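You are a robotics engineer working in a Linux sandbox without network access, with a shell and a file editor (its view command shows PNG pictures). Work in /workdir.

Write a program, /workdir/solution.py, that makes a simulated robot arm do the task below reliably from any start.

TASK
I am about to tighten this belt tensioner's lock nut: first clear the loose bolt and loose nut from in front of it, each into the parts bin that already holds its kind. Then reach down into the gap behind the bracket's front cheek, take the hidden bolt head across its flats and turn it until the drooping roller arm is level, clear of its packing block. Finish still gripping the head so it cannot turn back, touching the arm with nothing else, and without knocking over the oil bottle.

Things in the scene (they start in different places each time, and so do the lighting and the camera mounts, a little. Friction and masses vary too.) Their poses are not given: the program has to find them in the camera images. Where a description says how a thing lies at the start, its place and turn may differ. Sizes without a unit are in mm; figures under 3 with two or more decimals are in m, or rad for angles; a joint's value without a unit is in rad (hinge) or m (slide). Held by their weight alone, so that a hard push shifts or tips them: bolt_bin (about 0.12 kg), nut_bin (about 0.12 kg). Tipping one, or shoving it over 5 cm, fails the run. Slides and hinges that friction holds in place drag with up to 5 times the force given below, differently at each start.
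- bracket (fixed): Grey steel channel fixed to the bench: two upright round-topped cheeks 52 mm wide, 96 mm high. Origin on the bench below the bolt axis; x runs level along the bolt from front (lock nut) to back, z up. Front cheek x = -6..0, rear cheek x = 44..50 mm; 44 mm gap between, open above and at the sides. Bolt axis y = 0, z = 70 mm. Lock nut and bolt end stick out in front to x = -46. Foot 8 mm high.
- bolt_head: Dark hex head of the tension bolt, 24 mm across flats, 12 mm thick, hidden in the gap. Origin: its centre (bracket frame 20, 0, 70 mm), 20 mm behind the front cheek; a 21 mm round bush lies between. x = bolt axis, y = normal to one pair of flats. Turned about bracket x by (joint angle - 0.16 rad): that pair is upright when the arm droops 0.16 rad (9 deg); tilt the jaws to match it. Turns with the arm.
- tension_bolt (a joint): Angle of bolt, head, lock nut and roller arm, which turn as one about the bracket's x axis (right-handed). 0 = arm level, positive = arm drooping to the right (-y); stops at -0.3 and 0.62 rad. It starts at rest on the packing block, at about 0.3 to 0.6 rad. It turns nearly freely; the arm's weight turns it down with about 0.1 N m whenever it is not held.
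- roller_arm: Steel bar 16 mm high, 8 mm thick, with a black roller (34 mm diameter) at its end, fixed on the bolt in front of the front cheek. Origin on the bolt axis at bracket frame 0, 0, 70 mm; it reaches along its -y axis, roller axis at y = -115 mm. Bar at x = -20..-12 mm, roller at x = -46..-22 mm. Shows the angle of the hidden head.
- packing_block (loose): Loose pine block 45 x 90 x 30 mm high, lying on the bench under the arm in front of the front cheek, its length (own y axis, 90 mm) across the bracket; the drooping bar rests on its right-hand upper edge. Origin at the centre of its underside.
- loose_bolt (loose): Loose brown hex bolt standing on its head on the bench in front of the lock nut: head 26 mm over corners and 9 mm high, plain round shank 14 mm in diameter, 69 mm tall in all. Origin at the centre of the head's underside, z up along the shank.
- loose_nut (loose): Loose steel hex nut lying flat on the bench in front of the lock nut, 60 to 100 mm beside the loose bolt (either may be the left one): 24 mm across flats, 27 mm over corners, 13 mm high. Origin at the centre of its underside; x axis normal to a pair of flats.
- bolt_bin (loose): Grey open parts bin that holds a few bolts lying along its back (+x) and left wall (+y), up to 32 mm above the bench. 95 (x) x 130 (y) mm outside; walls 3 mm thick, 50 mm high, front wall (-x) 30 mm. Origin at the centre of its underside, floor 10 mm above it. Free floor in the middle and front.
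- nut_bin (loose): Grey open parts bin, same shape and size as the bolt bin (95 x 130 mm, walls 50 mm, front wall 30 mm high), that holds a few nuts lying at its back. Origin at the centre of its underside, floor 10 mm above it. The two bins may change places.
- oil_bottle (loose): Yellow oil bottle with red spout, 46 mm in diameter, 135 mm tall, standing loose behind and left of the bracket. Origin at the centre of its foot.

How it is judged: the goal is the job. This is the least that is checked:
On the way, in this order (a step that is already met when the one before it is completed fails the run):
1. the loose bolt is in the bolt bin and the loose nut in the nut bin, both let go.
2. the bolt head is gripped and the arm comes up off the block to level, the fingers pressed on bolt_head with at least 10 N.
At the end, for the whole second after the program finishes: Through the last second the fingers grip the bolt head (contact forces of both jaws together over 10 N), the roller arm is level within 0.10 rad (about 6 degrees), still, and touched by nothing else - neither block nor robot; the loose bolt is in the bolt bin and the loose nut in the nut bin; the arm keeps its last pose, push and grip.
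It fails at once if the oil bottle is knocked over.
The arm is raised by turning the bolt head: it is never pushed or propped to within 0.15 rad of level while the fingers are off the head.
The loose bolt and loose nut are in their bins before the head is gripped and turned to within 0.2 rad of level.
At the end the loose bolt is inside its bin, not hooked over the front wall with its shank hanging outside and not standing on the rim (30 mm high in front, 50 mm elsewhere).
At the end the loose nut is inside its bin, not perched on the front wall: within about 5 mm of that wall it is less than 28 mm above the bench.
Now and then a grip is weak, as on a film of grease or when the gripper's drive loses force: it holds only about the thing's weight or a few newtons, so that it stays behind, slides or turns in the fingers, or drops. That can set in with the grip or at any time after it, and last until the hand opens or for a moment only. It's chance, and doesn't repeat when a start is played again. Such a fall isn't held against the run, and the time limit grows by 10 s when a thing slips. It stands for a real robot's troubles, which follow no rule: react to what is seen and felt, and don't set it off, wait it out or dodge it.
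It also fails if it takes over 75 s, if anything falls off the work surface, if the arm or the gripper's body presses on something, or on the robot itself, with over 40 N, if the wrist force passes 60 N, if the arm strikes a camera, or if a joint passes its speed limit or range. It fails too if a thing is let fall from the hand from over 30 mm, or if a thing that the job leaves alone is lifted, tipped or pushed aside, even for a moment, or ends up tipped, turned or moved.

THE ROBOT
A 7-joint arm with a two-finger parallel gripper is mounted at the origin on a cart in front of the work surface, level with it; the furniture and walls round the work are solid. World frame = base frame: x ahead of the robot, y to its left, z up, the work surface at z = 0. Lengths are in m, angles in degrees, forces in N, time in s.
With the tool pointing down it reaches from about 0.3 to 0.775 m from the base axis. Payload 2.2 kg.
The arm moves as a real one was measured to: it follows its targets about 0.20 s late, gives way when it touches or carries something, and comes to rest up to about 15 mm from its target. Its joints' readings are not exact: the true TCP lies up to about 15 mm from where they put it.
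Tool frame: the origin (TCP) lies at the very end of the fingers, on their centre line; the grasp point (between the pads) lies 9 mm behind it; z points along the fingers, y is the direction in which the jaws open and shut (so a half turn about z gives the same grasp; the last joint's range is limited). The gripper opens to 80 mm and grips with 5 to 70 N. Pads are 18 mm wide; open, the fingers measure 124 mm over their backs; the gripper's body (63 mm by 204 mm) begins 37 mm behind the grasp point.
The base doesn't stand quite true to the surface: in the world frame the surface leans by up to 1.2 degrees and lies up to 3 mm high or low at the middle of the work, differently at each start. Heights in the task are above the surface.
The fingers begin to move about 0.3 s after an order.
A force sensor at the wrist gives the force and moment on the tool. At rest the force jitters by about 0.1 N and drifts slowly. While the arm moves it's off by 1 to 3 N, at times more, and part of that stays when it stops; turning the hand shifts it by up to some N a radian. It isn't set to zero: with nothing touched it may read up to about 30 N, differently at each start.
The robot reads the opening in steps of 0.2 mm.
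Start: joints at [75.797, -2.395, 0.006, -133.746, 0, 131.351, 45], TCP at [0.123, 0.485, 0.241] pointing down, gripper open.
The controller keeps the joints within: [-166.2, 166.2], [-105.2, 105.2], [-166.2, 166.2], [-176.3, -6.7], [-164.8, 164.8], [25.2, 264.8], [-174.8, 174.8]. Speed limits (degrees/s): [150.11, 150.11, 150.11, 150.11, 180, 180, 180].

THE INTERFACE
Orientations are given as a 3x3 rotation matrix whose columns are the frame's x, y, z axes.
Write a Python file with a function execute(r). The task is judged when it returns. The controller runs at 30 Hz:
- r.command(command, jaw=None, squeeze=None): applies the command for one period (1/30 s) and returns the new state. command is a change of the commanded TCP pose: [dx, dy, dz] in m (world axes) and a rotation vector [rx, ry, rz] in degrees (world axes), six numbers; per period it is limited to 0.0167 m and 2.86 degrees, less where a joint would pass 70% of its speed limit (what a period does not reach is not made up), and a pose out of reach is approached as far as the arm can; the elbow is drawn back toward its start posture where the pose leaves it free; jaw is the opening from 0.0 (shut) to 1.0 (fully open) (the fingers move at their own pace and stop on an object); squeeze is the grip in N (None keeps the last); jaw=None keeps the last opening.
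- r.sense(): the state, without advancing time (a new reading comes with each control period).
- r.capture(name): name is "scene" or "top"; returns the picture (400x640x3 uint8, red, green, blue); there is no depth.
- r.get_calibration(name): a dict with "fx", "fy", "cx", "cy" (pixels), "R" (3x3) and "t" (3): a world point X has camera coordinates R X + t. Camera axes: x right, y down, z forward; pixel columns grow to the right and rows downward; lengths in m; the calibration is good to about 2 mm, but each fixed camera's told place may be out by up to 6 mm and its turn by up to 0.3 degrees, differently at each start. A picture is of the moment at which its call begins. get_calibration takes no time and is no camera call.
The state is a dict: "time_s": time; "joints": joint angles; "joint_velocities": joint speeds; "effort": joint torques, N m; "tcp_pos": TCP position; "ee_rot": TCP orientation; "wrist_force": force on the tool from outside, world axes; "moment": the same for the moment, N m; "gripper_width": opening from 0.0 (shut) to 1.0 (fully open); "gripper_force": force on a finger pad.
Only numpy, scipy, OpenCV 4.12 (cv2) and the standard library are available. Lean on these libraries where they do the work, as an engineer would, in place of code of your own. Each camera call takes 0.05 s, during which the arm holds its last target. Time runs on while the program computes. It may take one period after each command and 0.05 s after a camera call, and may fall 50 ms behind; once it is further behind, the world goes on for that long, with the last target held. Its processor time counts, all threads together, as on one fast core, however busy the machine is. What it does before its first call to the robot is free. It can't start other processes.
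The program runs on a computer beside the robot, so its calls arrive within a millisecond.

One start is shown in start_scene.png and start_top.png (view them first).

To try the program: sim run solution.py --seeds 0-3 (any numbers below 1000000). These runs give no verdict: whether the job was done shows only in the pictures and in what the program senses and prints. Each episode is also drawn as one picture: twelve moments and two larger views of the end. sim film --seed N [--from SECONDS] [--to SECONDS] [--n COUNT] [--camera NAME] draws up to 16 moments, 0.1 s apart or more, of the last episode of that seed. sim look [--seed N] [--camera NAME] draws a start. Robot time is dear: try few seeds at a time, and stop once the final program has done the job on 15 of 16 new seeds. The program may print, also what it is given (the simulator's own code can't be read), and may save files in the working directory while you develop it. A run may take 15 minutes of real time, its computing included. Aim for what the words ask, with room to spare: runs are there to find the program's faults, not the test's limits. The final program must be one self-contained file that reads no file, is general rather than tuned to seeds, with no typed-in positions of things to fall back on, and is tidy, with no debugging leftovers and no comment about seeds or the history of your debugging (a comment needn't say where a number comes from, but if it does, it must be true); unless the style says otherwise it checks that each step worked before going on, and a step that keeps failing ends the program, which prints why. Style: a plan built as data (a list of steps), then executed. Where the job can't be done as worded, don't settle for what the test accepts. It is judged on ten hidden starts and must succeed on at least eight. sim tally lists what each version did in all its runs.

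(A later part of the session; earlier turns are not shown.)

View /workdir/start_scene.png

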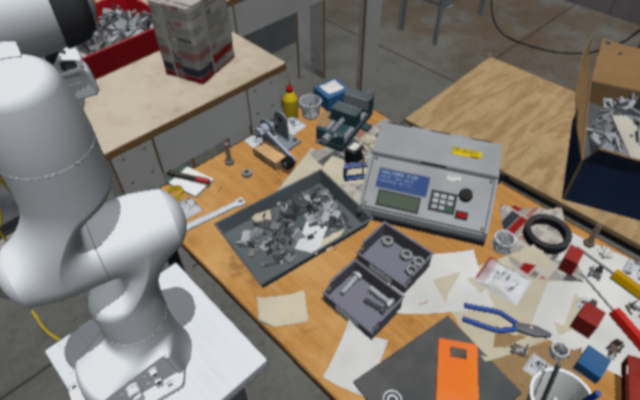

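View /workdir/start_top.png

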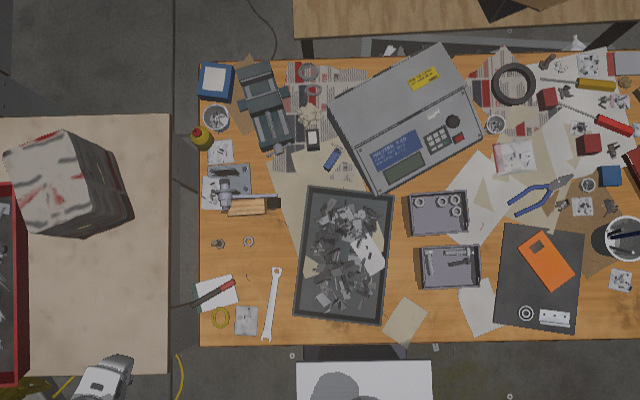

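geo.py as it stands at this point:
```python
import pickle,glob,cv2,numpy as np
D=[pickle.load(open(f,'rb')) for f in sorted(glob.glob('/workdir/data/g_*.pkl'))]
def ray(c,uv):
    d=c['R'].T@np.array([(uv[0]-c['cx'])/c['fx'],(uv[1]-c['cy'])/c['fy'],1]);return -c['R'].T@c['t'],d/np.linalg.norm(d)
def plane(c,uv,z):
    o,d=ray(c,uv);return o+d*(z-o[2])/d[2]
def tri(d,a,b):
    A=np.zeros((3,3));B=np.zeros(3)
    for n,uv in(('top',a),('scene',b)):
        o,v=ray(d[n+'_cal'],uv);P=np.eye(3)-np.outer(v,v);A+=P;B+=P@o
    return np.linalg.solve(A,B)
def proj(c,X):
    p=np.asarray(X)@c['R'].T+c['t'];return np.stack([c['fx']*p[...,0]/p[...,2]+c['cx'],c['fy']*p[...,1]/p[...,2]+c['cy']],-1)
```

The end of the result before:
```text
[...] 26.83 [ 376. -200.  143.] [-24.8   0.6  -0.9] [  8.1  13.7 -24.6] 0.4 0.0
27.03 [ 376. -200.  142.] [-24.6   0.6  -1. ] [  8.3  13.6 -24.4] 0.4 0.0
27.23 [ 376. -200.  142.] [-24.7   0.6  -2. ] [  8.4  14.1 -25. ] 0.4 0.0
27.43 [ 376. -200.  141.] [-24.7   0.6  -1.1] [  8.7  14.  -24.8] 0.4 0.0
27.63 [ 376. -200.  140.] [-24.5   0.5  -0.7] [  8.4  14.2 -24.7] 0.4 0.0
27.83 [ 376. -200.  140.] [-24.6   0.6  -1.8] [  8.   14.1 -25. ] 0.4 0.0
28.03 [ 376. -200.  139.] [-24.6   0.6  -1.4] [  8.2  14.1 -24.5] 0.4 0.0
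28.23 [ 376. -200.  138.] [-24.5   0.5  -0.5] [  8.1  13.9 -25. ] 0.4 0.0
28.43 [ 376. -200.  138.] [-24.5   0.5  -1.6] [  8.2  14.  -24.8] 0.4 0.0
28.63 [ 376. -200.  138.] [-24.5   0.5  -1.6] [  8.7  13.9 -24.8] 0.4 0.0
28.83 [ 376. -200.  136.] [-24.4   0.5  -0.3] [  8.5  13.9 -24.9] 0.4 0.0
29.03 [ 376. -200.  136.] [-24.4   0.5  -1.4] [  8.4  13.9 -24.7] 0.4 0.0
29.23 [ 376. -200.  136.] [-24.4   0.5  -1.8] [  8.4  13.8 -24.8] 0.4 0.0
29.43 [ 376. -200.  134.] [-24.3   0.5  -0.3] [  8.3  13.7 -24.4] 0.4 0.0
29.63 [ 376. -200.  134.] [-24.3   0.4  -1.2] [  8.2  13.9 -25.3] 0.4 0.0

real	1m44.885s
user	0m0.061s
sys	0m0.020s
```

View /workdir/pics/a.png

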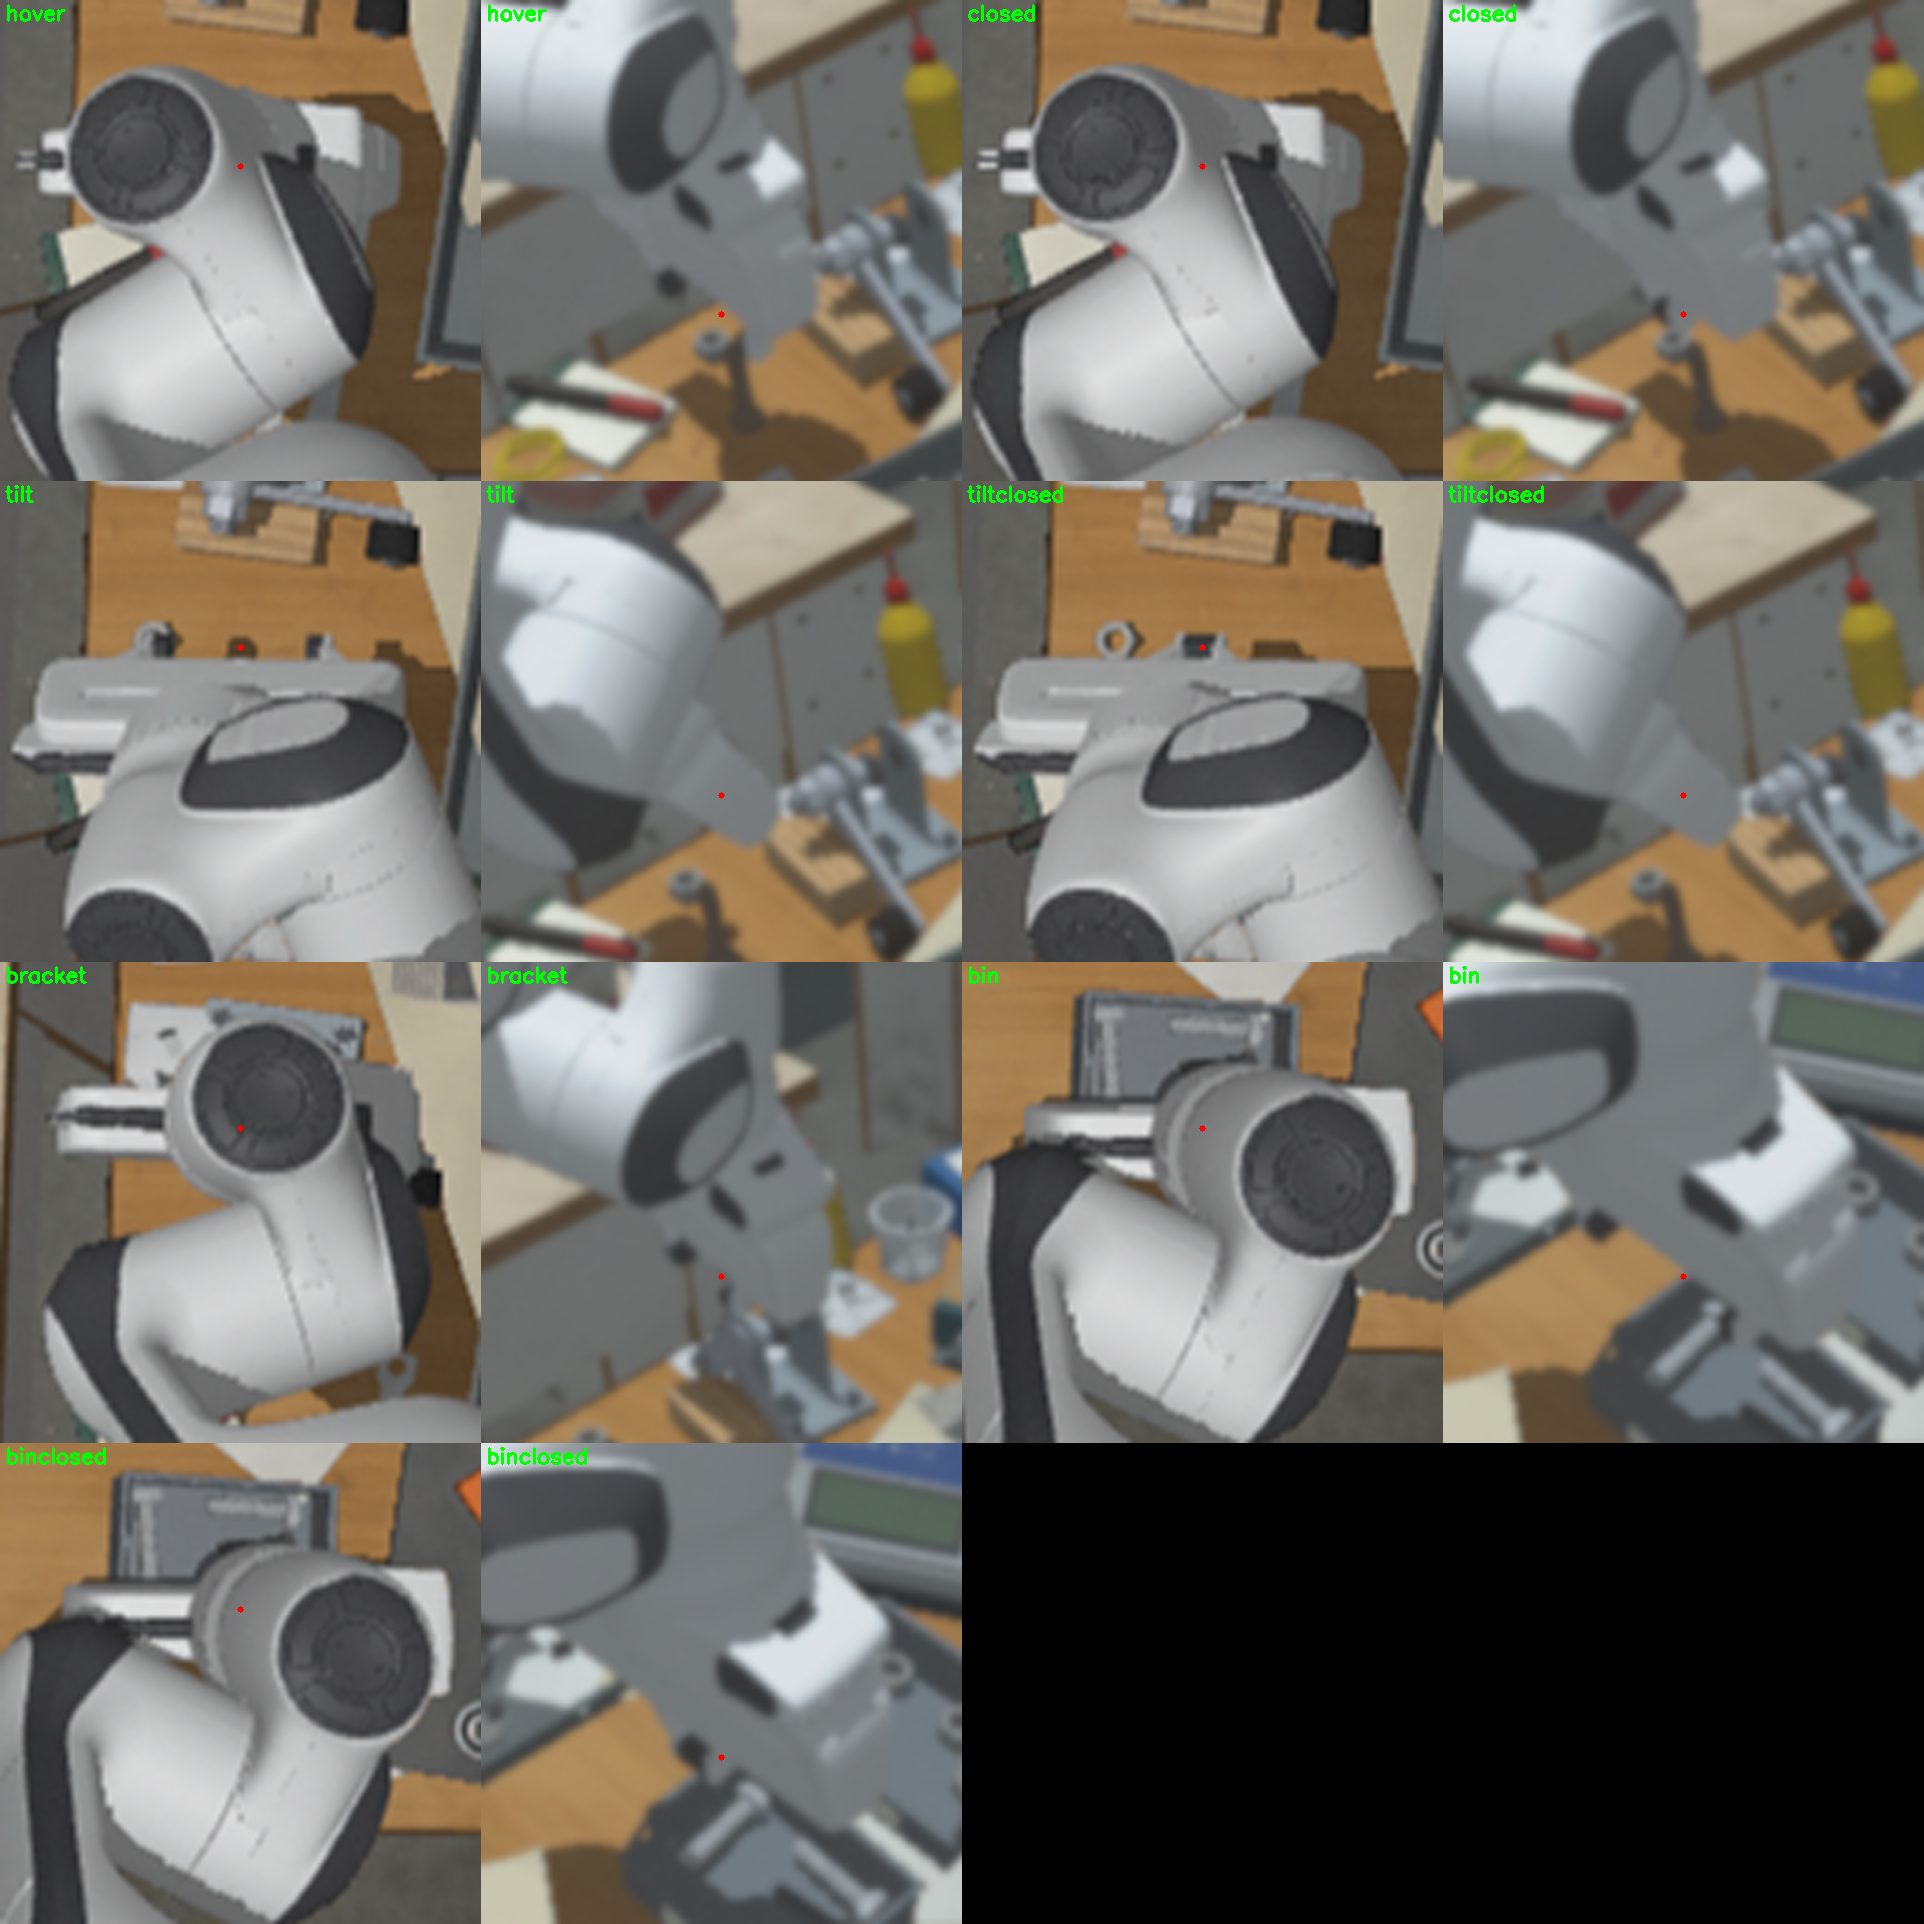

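```bash
cd /workdir; cat > vis.py <<'E'
import cv2
import numpy as np
from scipy import ndimage, optimize
from scipy.spatial.transform import Rotation

MM = 1e-3
UP = np.array([0.0, 0.0, 1.0])
REACH = (0.28, 0.78)


class Failed(Exception):
    """A step did not work; the message says why."""


def turn(axis, angle):
    """Rotation matrix about the x, y or z axis."""
    return cv2.Rodrigues(np.eye(3)["xyz".index(axis)] * float(angle))[0]


# ---------------------------------------------------------------- shapes

def box(x, y, z):
    """Corners of a box whose extents are given in mm."""
    return np.array([(a, b, c) for a in x for b in y for c in z]) * MM


def prism(axis, radius, ends, sides=16, centre=(0, 0), phase=0.0):
    """Corners of a regular prism along the x or z axis, sizes in mm."""
    a = phase + np.arange(sides) * 2 * np.pi / sides
    u, v = centre[0] + radius * np.cos(a), centre[1] + radius * np.sin(a)
    rings = [np.c_[u, v, np.full(sides, e)] for e in ends]
    return np.vstack(rings)[:, [2, 0, 1] if axis == "x" else [0, 1, 2]] * MM


AXIS_HEIGHT = 70 * MM
HEAD = np.array([20, 0, 70]) * MM
HEAD_PHASE = 0.16
ROLLER = np.array([-34, -115, 0]) * MM


def on_bolt(points, droop):
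    """Points of the roller arm's frame in the bracket's frame."""
    return points @ turn("x", droop).T + AXIS_HEIGHT * UP


def cheek(x):
    return np.vstack([prism("x", 26, x, 24, (0, 70)), box(x, (-26, 26), (8,))])


def bracket_shape(droop):
    """Convex parts of the tensioner; a part hides those before it."""
    def hexagon(x):
        return prism("x", 13.9, x, 6, phase=np.pi / 6 - HEAD_PHASE)
    rear = [hexagon((14, 26)), prism("x", 10.5, (0, 14))]
    front = [box((-20, -12), (-123, 0), (-8, 8)), prism("x", 16, (-22, -6)), hexagon((-36, -22)),
             prism("x", 8, (-46, -36)), prism("x", 17, (-46, -22), centre=(-115, 0))]
    return ([box((-14, 60), (-50, 50), (0, 8)), cheek((44, 50))] + [on_bolt(p, droop) for p in rear]
            + [cheek((-6, 0))] + [on_bolt(p, droop) for p in front])


def bin_shape():
    side = np.array([(-47.5, 0), (47.5, 0), (47.5, 50), (-25, 50), (-47.5, 30)])
    return [np.array([(x, y, z) for x, z in side for y in (-65, 65)]) * MM]


NUT_SHAPE = [prism("z", 13.7, (0, 13), 6, phase=np.pi / 6)]
BOLT_SHAPE = [prism("z", 12.3, (0, 9)), prism("z", 7, (9, 69))]


def placed(points, pose):
    """Points of a thing's own frame in the world; a pose is x, y, z, yaw."""
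    return points @ turn("z", pose[3]).T + pose[:3]


# ---------------------------------------------------------------- pictures

class View:
    """One picture with its camera's calibration."""

    def __init__(self, image, calibration):
        self.image = image.astype(np.float32)
        self.R, self.t = np.array(calibration["R"]), np.array(calibration["t"])
        self.focal = np.array([calibration["fx"], calibration["fy"]])
        self.centre = np.array([calibration["cx"], calibration["cy"]])
        self.eye = -self.R.T @ self.t
        self.log = np.log(self.image + 12)

    def project(self, points):
        p = points @ self.R.T + self.t
        return self.focal * p[..., :2] / p[..., 2:] + self.centre

    def ray(self, pixels):
        p = (np.asarray(pixels, float) - self.centre) / self.focal
        return np.concatenate([p, np.ones_like(p[..., :1])], -1) @ self.R

    def on_plane(self, pixels, z):
        d = self.ray(pixels)
        return self.eye + d * (z - self.eye[2]) / d[..., 2:]

    def slide(self, point, z):
        """Where the line of sight through a point meets the height z."""
        return self.on_plane(self.project(point), z)


def sample(image, pixels):
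    """Bilinear values at a two-dimensional array of pixel positions."""
    return cv2.remap(image, pixels.astype(np.float32), None, cv2.INTER_LINEAR,
                     borderMode=cv2.BORDER_REPLICATE)


def outline(view, parts):
    """Points along the parts' visible outlines: part index, corner pair, share, image normal."""
    rows, hulls = [], []
    for part in parts:
        uv = view.project(part)
        hull = cv2.convexHull(uv.astype(np.float32), returnPoints=False)[:, 0]
        a, b = uv[hull], uv[np.roll(hull, -1)]
        length = np.linalg.norm(b - a, axis=1) + 1e-9
        normal = (b - a)[:, ::-1] * (1, -1) / length[:, None]
        hulls.append((normal, (normal * a).sum(1)))
        ends = np.cumsum(length)
        s = np.arange(0.5, ends[-1], 1.0)
        k = np.searchsorted(ends, s)
        share = 1 - (ends[k] - s) / length[k]
        rows.append((hull[k], np.roll(hull, -1)[k], share, normal[k], a[k] + share[:, None] * (b - a)[k]))
    first, out = 0, []
    for i, (a, b, share, normal, uv) in enumerate(rows):
        seen = np.ones(len(a), bool)
        for n, c in hulls[i + 1:]:
            seen &= (uv @ n.T - c).max(1) > 0.3
        out.append((a[seen] + first, b[seen] + first, share[seen], normal[seen]))
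        first += len(parts[i])
    return [np.concatenate(column) for column in zip(*out)]
E
cat > t1.py <<'E'
from geo import D
from vis import *
t=[]
for i in (0,1,3,11):
  row=[]
  for n,(x0,y0) in(('top',(170,130)),('scene',(185,90))):
    v=View(D[i][n],D[i][n+'_cal'])
    c=(v.log[...,0]-v.log[...,2])[y0:y0+150,x0:x0+150]
    im=v.image[y0:y0+150,x0:x0+150]
    c2=(im[...,0]-im[...,2])/(im.sum(2)+10)
    row+= [cv2.resize(np.clip(k,0,255).astype(np.uint8),None,fx=3,fy=3,interpolation=cv2.INTER_NEAREST) for k in (im.mean(2),c2*600+30)]
  t.append(np.hstack(row))
cv2.imwrite('pics/a.png',np.vstack(t))
E
python3 t1.py
```

View /workdir/pics/a.png

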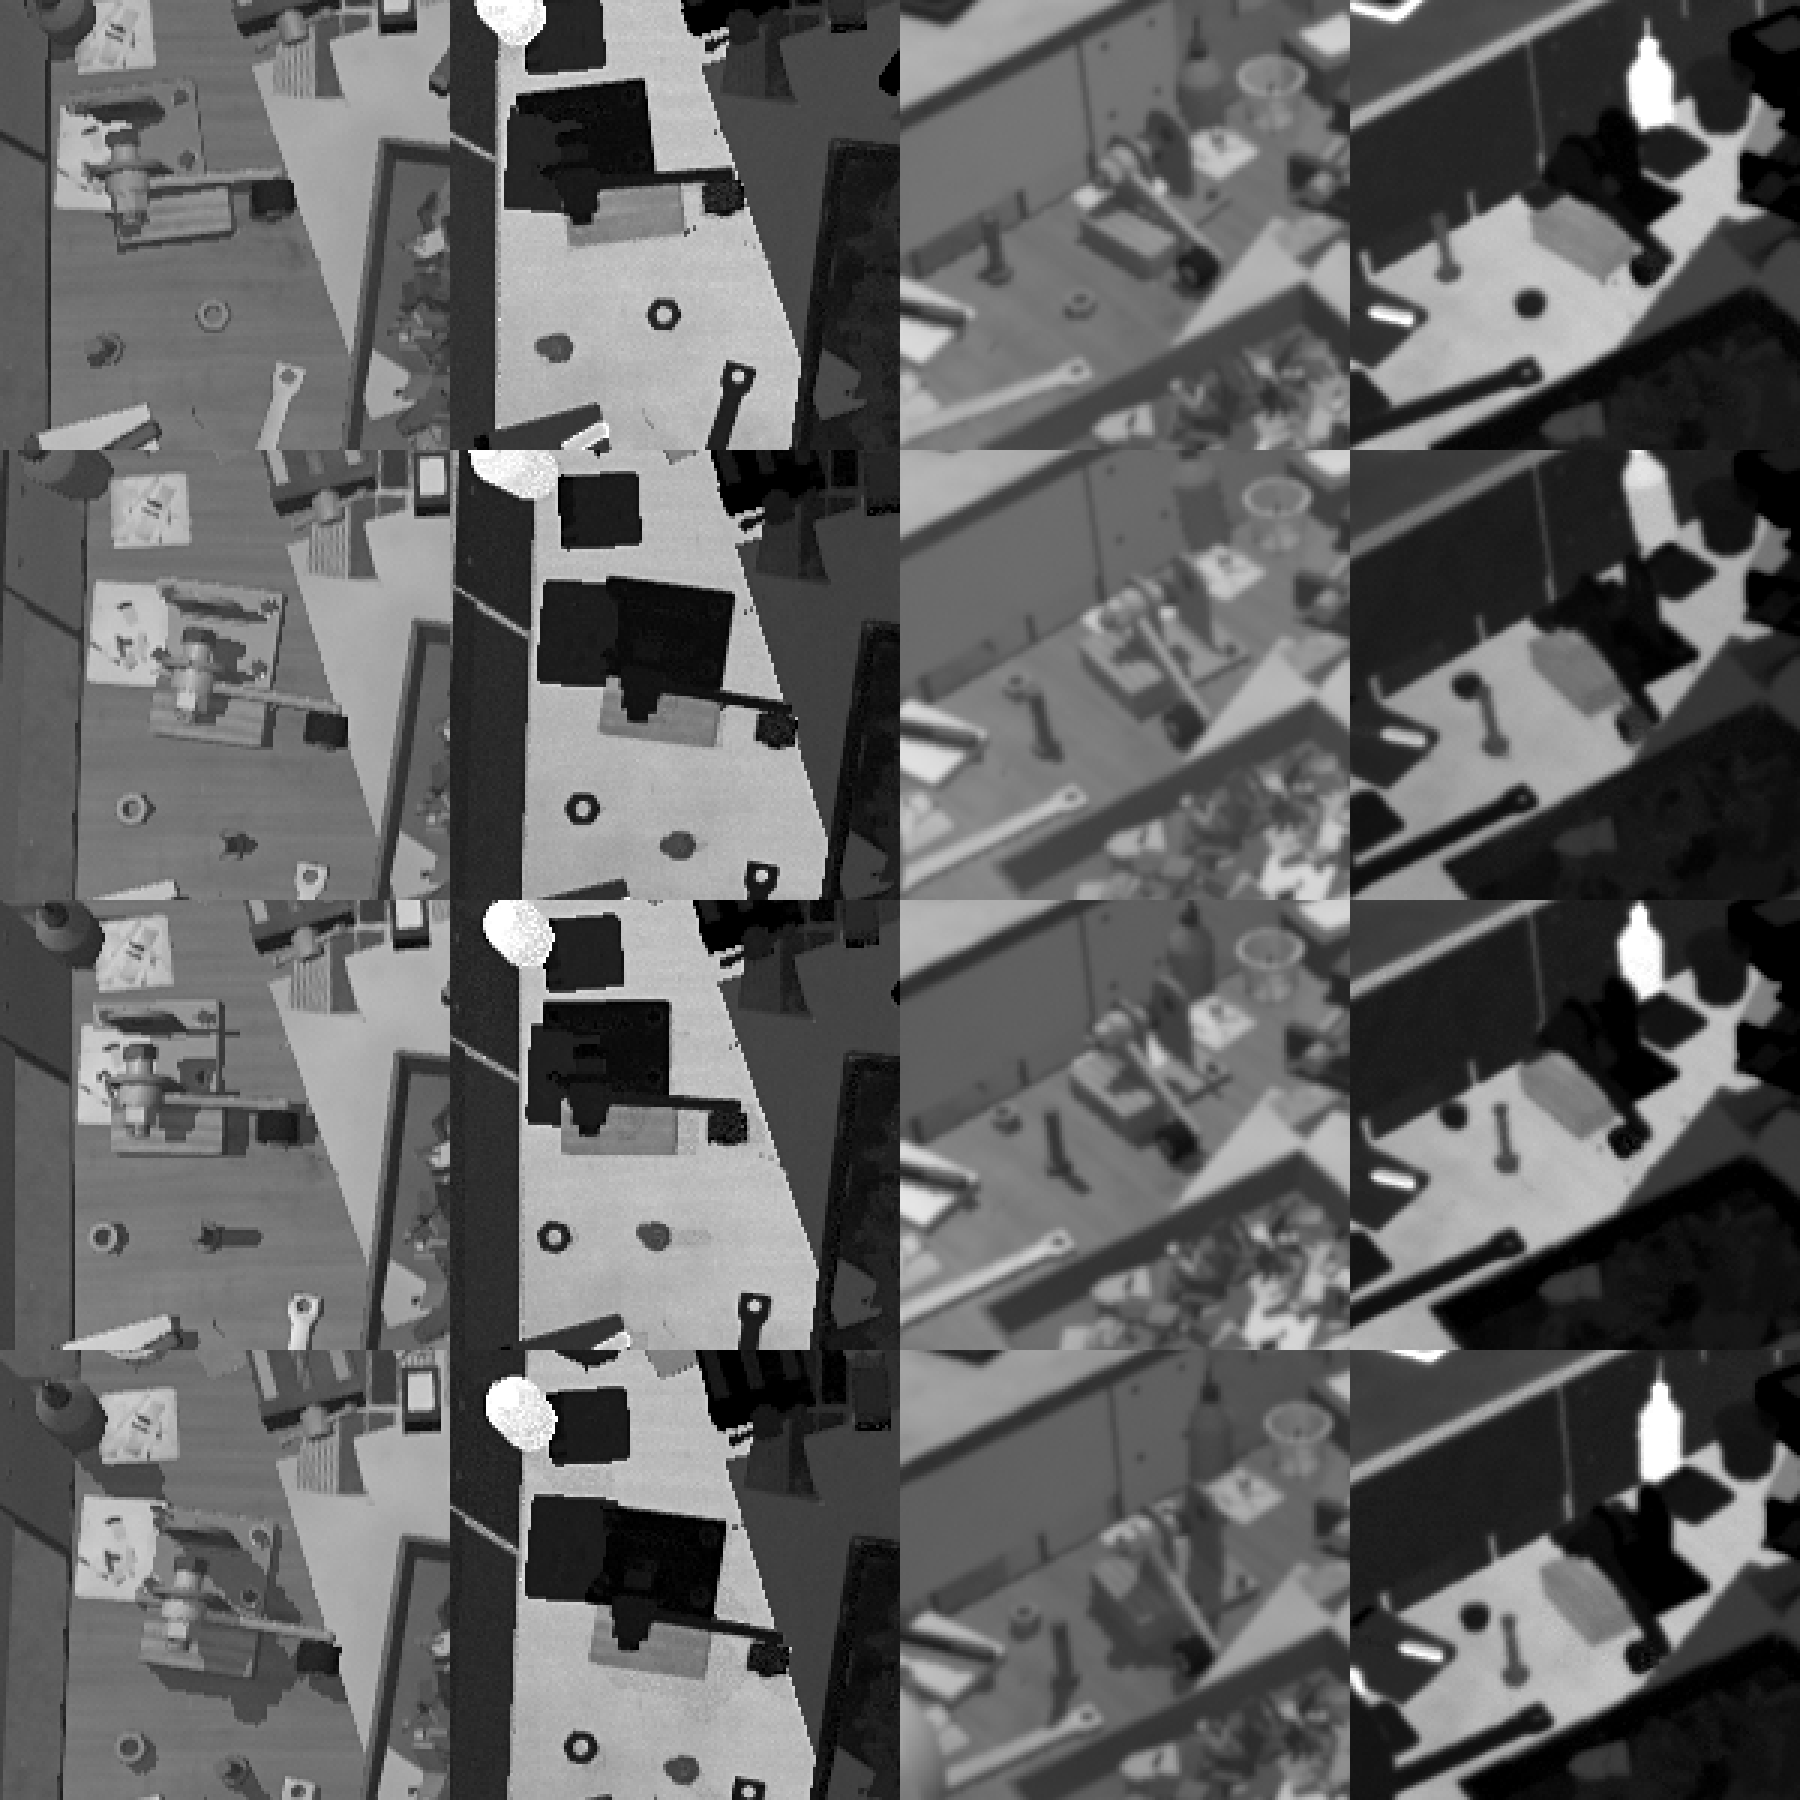

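```bash
cd /workdir; python3 - <<'E'
s=open('vis.py').read()
s=s.replace("""        self.log = np.log(self.image + 12)
""","""        total = self.image.sum(2) + 10
        self.warmth = (self.image[..., 0] - self.image[..., 2]) / total  # shadows barely change it
        self.light = np.log(total + 30)
""")
s=s[:s.index('def outline')]+'''def outline(view, parts):
    """Points along the parts' visible outlines, as corner pairs, shares between them and normals."""
    rows, hulls, first = [], [], 0
    for part in parts:
        uv = view.project(part)
        i = cv2.convexHull(uv.astype(np.float32), returnPoints=False)[:, 0]
        j = np.roll(i, -1)
        edge = uv[j] - uv[i]
        length = np.linalg.norm(edge, axis=1) + 1e-9
        normal = edge[:, ::-1] * (1, -1) / length[:, None]
        hulls.append((normal, (normal * uv[i]).sum(1)))
        ends = np.cumsum(length)
        along = np.arange(0.5, ends[-1], 1.0)
        k = np.searchsorted(ends, along)
        share = (1 - (ends[k] - along) / length[k])[:, None]
        rows.append((i[k] + first, j[k] + first, share, normal[k], uv[i[k]] + share * edge[k]))
        first += len(part)
    visible = []
    for n, row in enumerate(rows):
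        seen = np.ones(len(row[0]), bool)
        for normal, distance in hulls[n + 1:]:
            seen &= (row[4] @ normal.T - distance).max(1) > 0.3
        visible.append([column[seen] for column in row[:4]])
    return [np.concatenate(column) for column in zip(*visible)]


def edge_strength(view, pixels, normal, shading):
    """How much each pixel looks like the edge of a grey thing, with the outside along the normal."""
    def step(image):
        return sample(image, pixels + 0.9 * normal) - sample(image, pixels - 0.9 * normal)
    return np.tanh(step(view.warmth) / 0.15) + shading * np.tanh(np.abs(step(view.light)) / 0.4)


def fit(view, shape, start, spread, shading=0.6, rounds=3):
    """Parameters near start for which shape(parameters) lies best on the picture's edges, and the score."""
    best, spread = np.array(start, float), np.array(spread, float)
    free = np.flatnonzero(spread)
    draws = np.random.default_rng(0)
    offsets = np.arange(-12, 12.01, 0.125)
    for scale in 0.4 ** np.arange(rounds):
        i, j, share, normal = outline(view, shape(best))

        def pixels(parameters):
            corners = np.vstack(shape(parameters))
            return view.project(corners[i] + share * (corners[j] - corners[i]))
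        here = pixels(best)
        slopes = np.array([((pixels(best + 0.01 * spread * (np.arange(len(best)) == k)) - here)
                            * normal).sum(1) * 100 for k in free])
        table = edge_strength(view, here[:, None] + offsets[:, None] * normal[:, None],
                              normal[:, None], shading)
        mean, width = np.zeros(len(free)), scale
        for _ in range(5):
            trials = mean + width * draws.uniform(-1, 1, (150, len(free)))
            trials[0] = mean
            column = np.clip(np.rint((trials @ slopes + 12) * 8).astype(int), 0, len(offsets) - 1)
            scores = table[np.arange(len(table)), column].mean(1)
            mean, width = trials[scores.argmax()], width * 0.55
        best[free] += mean * spread[free]
    return best, scores.max()


def at_pose(parts):
    """Shape function of a rigid thing."""
    return lambda pose: [placed(part, pose) for part in parts]


def bracket_at(parameters):
    return [placed(part, parameters) for part in bracket_shape(parameters[4])]


def cross_rays(top, scene, from_top, from_scene):
    """The point on the top camera's line of sight nearest to the scene camera's."""
    a, b = from_top - top.eye, from_scene - scene.eye
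    along = np.linalg.lstsq(np.c_[a, -b], scene.eye - top.eye, rcond=None)[0]
    return top.eye + along[0] * a


def locate(top, scene, shape, pose, shading=0.6):
    """A pose fitted in the top picture, with its height added from the scene picture."""
    pose = np.array(pose, float)

    def lifted(p):
        moved = pose.copy()
        moved[:3] = top.slide(pose[:3], p[0]) + p[1] * across
        return shape(moved)
    across = np.cross(pose[:3] - top.eye, pose[:3] - scene.eye)
    across /= np.linalg.norm(across)
    (z, _), score = fit(scene, lifted, (pose[2], 0), (0.025, 0.015), shading)
    pose[:3] = top.slide(pose[:3], z)
    return pose, score, _


def peaks(score, count, gap):
    """Pixels of the highest local maxima, best first."""
    rows, columns = np.nonzero((score == ndimage.maximum_filter(score, gap)) & (score > 0))
    order = np.argsort(-score[rows, columns])[:count]
    return np.c_[columns, rows][order].astype(float)


def bench_grid(view, z):
    """World position of every pixel on the plane at height z."""
    rows, columns = np.indices(view.light.shape)
    return view.on_plane(np.dstack([columns, rows]), z)


def in_reach(points):
    radius = np.hypot(points[..., 0], points[..., 1])
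    return (radius > REACH[0]) & (radius < REACH[1]) & (points[..., 0] > 0.2)


def find_bracket(top):
    """Bracket pose and droop, searched from the dark spots that may be the roller."""
    dark = cv2.blur(top.light, (25, 25)) - cv2.blur(top.light, (11, 9))
    tries = []
    for pixel in peaks(dark * in_reach(bench_grid(top, 0.02)), 6, 15):
        roller = top.on_plane(pixel, 0.02)
        for yaw in (-0.15, 0.15):
            origin = roller - turn("z", yaw) @ on_bolt(ROLLER, 0.45)
            tries.append(fit(top, bracket_at, (*origin[:2], 0, yaw, 0.45), (0.015, 0.01, 0, 0.12, 0.1), rounds=1))
    start = max(tries, key=lambda t: t[1])[0]
    return fit(top, bracket_at, start, (0.004, 0.004, 0, 0.04, 0.08))+([round(t[1],2) for t in tries],)
'''
open('vis.py','w').write(s)
E
cat > dbg.py <<'E'
import cv2,numpy as np
def overlay(V,v,partss,c,size=(120,100),s=4):
    u=np.round(v.project(np.array(c))).astype(int); x0,y0=u-np.array(size)//2
    im=cv2.getRectSubPix(v.image.astype(np.uint8),size,(x0+(size[0]-1)/2,y0+(size[1]-1)/2))
    im=cv2.resize(im[...,::-1],None,fx=s,fy=s,interpolation=cv2.INTER_CUBIC)
    for parts in partss:
        i,j,sh,n=V.outline(v,parts);C=np.vstack(parts);p=v.project(C[i]+sh*(C[j]-C[i]))
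        for q in (p-[x0,y0]+.5)*s-.5: cv2.circle(im,(int(q[0]*8),int(q[1]*8)),7,(0,255,0),-1,cv2.LINE_AA,3)
    return im
def grid(t,cols,out):
    while len(t)%cols: t.append(t[0]*0)
    cv2.imwrite(out,np.vstack([np.hstack(t[i:i+cols]) for i in range(0,len(t),cols)]))
E
cat > t2.py <<'E'
from geo import D
import vis as V,time
from vis import *
from dbg import *
np.set_printoptions(precision=3,suppress=True,linewidth=200)
t=[]
for k,d in enumerate(D):
    top,sc=View(d['top'],d['top_cal']),View(d['scene'],d['scene_cal'])
    t0=time.process_time();b,s,tr=find_bracket(top);t1=time.process_time()
    b2,s2,ac=locate(top,sc,bracket_at,b)
    b3,s3=fit(sc,bracket_at,b2,(.01,.01,0,0,.1))
    print(k,b,round(s,2),np.sort(tr)[-4:],round(t1-t0,2),b2[2].round(4),round(s2,2),round(ac,4),b3[4].round(3))
    if k in(0,1,3,4,11,18): t+=[overlay(V,top,[bracket_at(b)],b[:3]+[0,-.03,.03],(90,70),5),overlay(V,sc,[bracket_at(b3)],b[:3]+[0,-.03,.03],(90,70),5)]
grid(t,4,'pics/a.png')
E
python3 t2.py
```

View /workdir/pics/a.png

```text
0 [0.541 0.322 0.    0.116 0.449] 0.64 [0.32 0.33 0.37 0.6 ] 1.03 0.0019 0.44 0.0092 0.431
1 [ 0.531  0.287  0.    -0.13   0.509] 0.6 [0.28 0.3  0.31 0.57] 1.03 0.0082 0.45 -0.0028 0.49
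2 [0.553 0.299 0.    0.114 0.411] 0.6 [0.29 0.33 0.38 0.59] 0.73 0.001 0.4 -0.0035 0.414
3 [ 0.551  0.322  0.    -0.018  0.498] 0.69 [0.32 0.34 0.56 0.6 ] 0.84 0.0038 0.47 -0.0078 0.498
4 [0.532 0.291 0.    0.028 0.443] 0.63 [0.32 0.35 0.54 0.56] 0.7 0.0045 0.48 0.0023 0.45
5 [0.561 0.289 0.    0.018 0.455] 0.64 [0.31 0.34 0.51 0.51] 0.73 0.0066 0.43 0.0 0.423
6 [ 0.543  0.277  0.    -0.031  0.468] 0.53 [0.24 0.26 0.43 0.43] 0.69 0.0141 0.42 -0.0007 0.558
7 [0.538 0.292 0.    0.197 0.447] 0.66 [0.31 0.32 0.35 0.61] 0.65 0.0066 0.42 0.0037 0.424
8 [ 0.527  0.286  0.    -0.127  0.491] 0.63 [0.29 0.31 0.33 0.6 ] 0.68 0.0014 0.5 -0.0024 0.492
9 [0.582 0.276 0.    0.13  0.512] 0.6 [0.28 0.33 0.34 0.58] 0.76 0.0015 0.46 -0.0099 0.501
10 [ 0.558  0.276  0.    -0.023  0.434] 0.51 [0.25 0.27 0.39 0.41] 0.72 0.0162 0.37 0.002 0.428
11 [ 0.508  0.281  0.    -0.125  0.516] 0.59 [0.3  0.31 0.33 0.56] 0.69 -0.0041 0.46 0.0007 0.451
12 [ 0.534  0.306  0.    -0.01   0.433] 0.66 [0.3  0.32 0.57 0.57] 0.46 -0.0039 0.41 0.004 0.38
13 [ 0.578  0.305  0.    -0.02   0.498] 0.58 [0.25 0.26 0.47 0.48] 0.77 -0.0001 0.49 -0.0022 0.522
14 [0.56  0.29  0.    0.106 0.483] 0.61 [0.29 0.32 0.33 0.58] 0.92 0.006 0.39 0.0004 0.451
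15 [0.555 0.296 0.    0.003 0.443] 0.54 [0.24 0.26 0.36 0.46] 0.81 0.0006 0.47 0.0067 0.451
16 [0.537 0.287 0.    0.064 0.441] 0.5 [0.24 0.26 0.32 0.45] 0.84 0.0119 0.41 0.0042 0.448
17 [0.547 0.291 0.    0.018 0.387] 0.63 [0.32 0.33 0.39 0.53] 0.94 0.0128 0.42 0.0025 0.373
18 [0.531 0.328 0.    0.003 0.454] 0.67 [0.3  0.34 0.54 0.61] 0.92 -0.0005 0.44 0.0056 0.437
19 [ 0.54   0.314  0.    -0.065  0.487] 0.58 [0.26 0.26 0.48 0.51] 0.81 -0.0127 0.48 -0.0044 0.507
```

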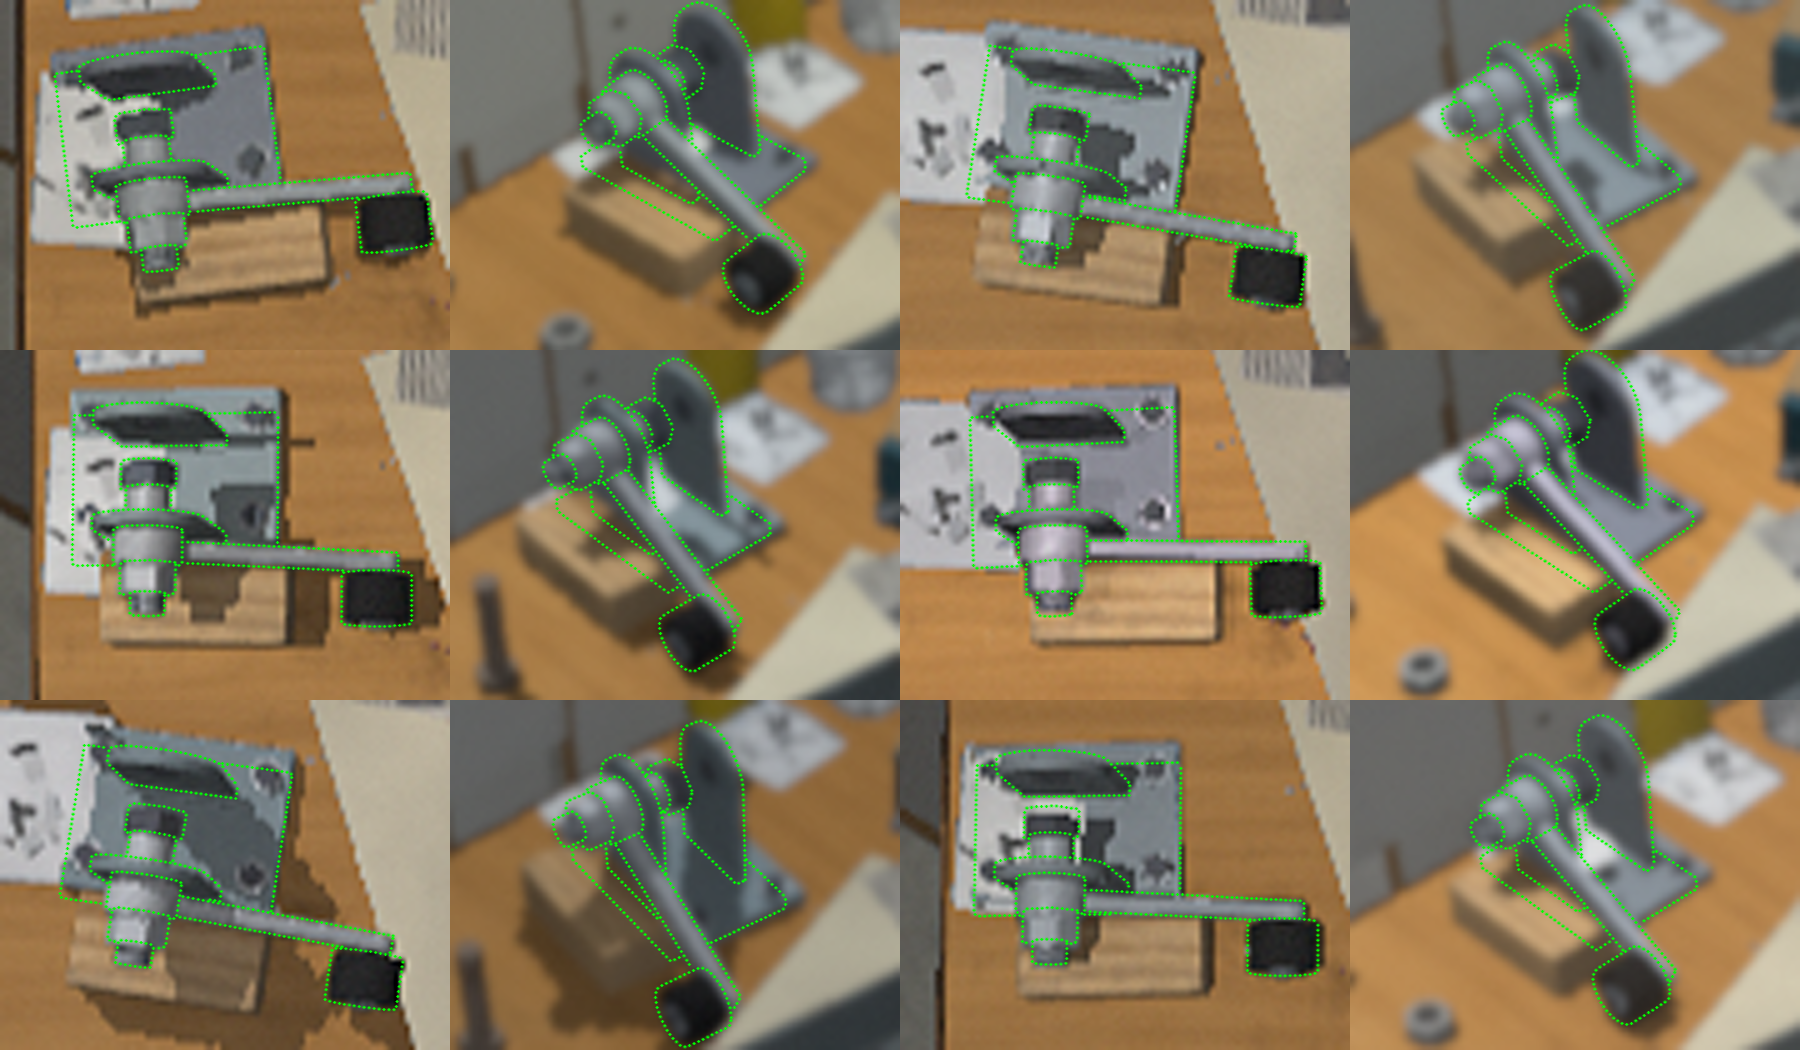

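```bash
cd /workdir; sed -i 's/box((-14, 60), (-50, 50), (0, 8))/box((-10, 71), (-50, 50), (0, 8))/' vis.py; cat > t3.py <<'E'
from geo import D
import vis as V,time
from vis import *
from dbg import *
np.set_printoptions(precision=3,suppress=True,linewidth=200)
for k,d in enumerate(D):
    top,sc=View(d['top'],d['top_cal']),View(d['scene'],d['scene_cal'])
    b,s,tr=find_bracket(top); b2,s2,ac=locate(top,sc,bracket_at,b)
    ys=np.arange(.38,.47,.0005); xs=np.arange(.45,.62,.005)
    res=[]
    for v in(top,sc):
        P=np.stack([*np.meshgrid(xs,ys),np.full((len(ys),len(xs)),.15)],-1)
        g=np.gradient(ndimage.gaussian_filter1d(sample(v.light,v.project(P)).mean(1),2)); res.append(np.array([.53,ys[g.argmax()],.15]))
    # intersect in the y-z plane
    def line(v,p): return v.eye[1:],(p-v.eye)[1:]
    (o1,d1),(o2,d2)=line(top,res[0]),line(sc,res[1]); a=np.linalg.solve(np.c_[d1,-d2],o2-o1); e=o1+a[0]*d1
    h=placed(HEAD,b2)
    print(k,'edge',e,'head',h,'gap',round(e[0]-h[1],4),'height',round(e[1]-b2[2],3),b[3:])
t=[cv2.resize(D[i]['scene'][70:230,80:320,::-1],None,fx=4,fy=4,interpolation=cv2.INTER_CUBIC) for i in(4,12)]
t2=[cv2.resize(D[i]['top'][90:250,60:300,::-1],None,fx=4,fy=4,interpolation=cv2.INTER_CUBIC) for i in(4,12)]
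grid(t+t2,2,'pics/a.png')
E
OMP_NUM_THREADS=1 python3 t3.py
```

View /workdir/pics/a.png

```text
0 edge [0.43 0.14] head [0.561 0.325 0.07 ] gap 0.1051 height 0.14 [0.114 0.433]
1 edge [0.419 0.158] head [0.551 0.283 0.077] gap 0.1356 height 0.15 [-0.143  0.493]
2 edge [0.416 0.147] head [0.573 0.301 0.071] gap 0.1152 height 0.146 [0.112 0.411]
3 edge [0.42  0.155] head [0.571 0.321 0.072] gap 0.0992 height 0.153 [-0.029  0.476]
4 edge [0.418 0.15 ] head [0.552 0.291 0.073] gap 0.1271 height 0.148 [0.017 0.426]
5 edge [0.421 0.151] head [0.58  0.288 0.077] gap 0.1326 height 0.144 [0.023 0.455]
6 edge [0.417 0.158] head [0.562 0.275 0.081] gap 0.1424 height 0.147 [-0.031  0.465]
7 edge [0.42  0.146] head [0.556 0.295 0.077] gap 0.1249 height 0.139 [0.199 0.449]
8 edge [0.419 0.152] head [0.547 0.284 0.071] gap 0.1359 height 0.151 [-0.127  0.49 ]
9 edge [0.422 0.151] head [0.6   0.278 0.072] gap 0.1441 height 0.148 [0.133 0.511]
10 edge [0.42  0.159] head [0.578 0.273 0.083] gap 0.1468 height 0.146 [-0.029  0.432]
11 edge [0.422 0.138] head [0.528 0.279 0.066] gap 0.1423 height 0.142 [-0.128  0.502]
12 edge [0.428 0.136] head [0.555 0.306 0.066] gap 0.1222 height 0.14 [-0.016  0.43 ]
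13 edge [0.423 0.148] head [0.598 0.304 0.069] gap 0.1188 height 0.148 [-0.029  0.479]
14 edge [0.428 0.148] head [0.578 0.292 0.075] gap 0.1362 height 0.143 [0.1   0.461]
15 edge [0.424 0.144] head [0.575 0.296 0.069] gap 0.1284 height 0.145 [0.003 0.439]
16 edge [0.421 0.155] head [0.557 0.288 0.079] gap 0.1334 height 0.146 [0.05 0.42]
17 edge [0.416 0.152] head [0.564 0.29  0.083] gap 0.1263 height 0.139 [0.034 0.405]
18 edge [0.426 0.144] head [0.55  0.328 0.07 ] gap 0.0983 height 0.143 [0.012 0.465]
19 edge [0.429 0.141] head [0.562 0.315 0.061] gap 0.1147 height 0.15 [-0.062  0.499]
```

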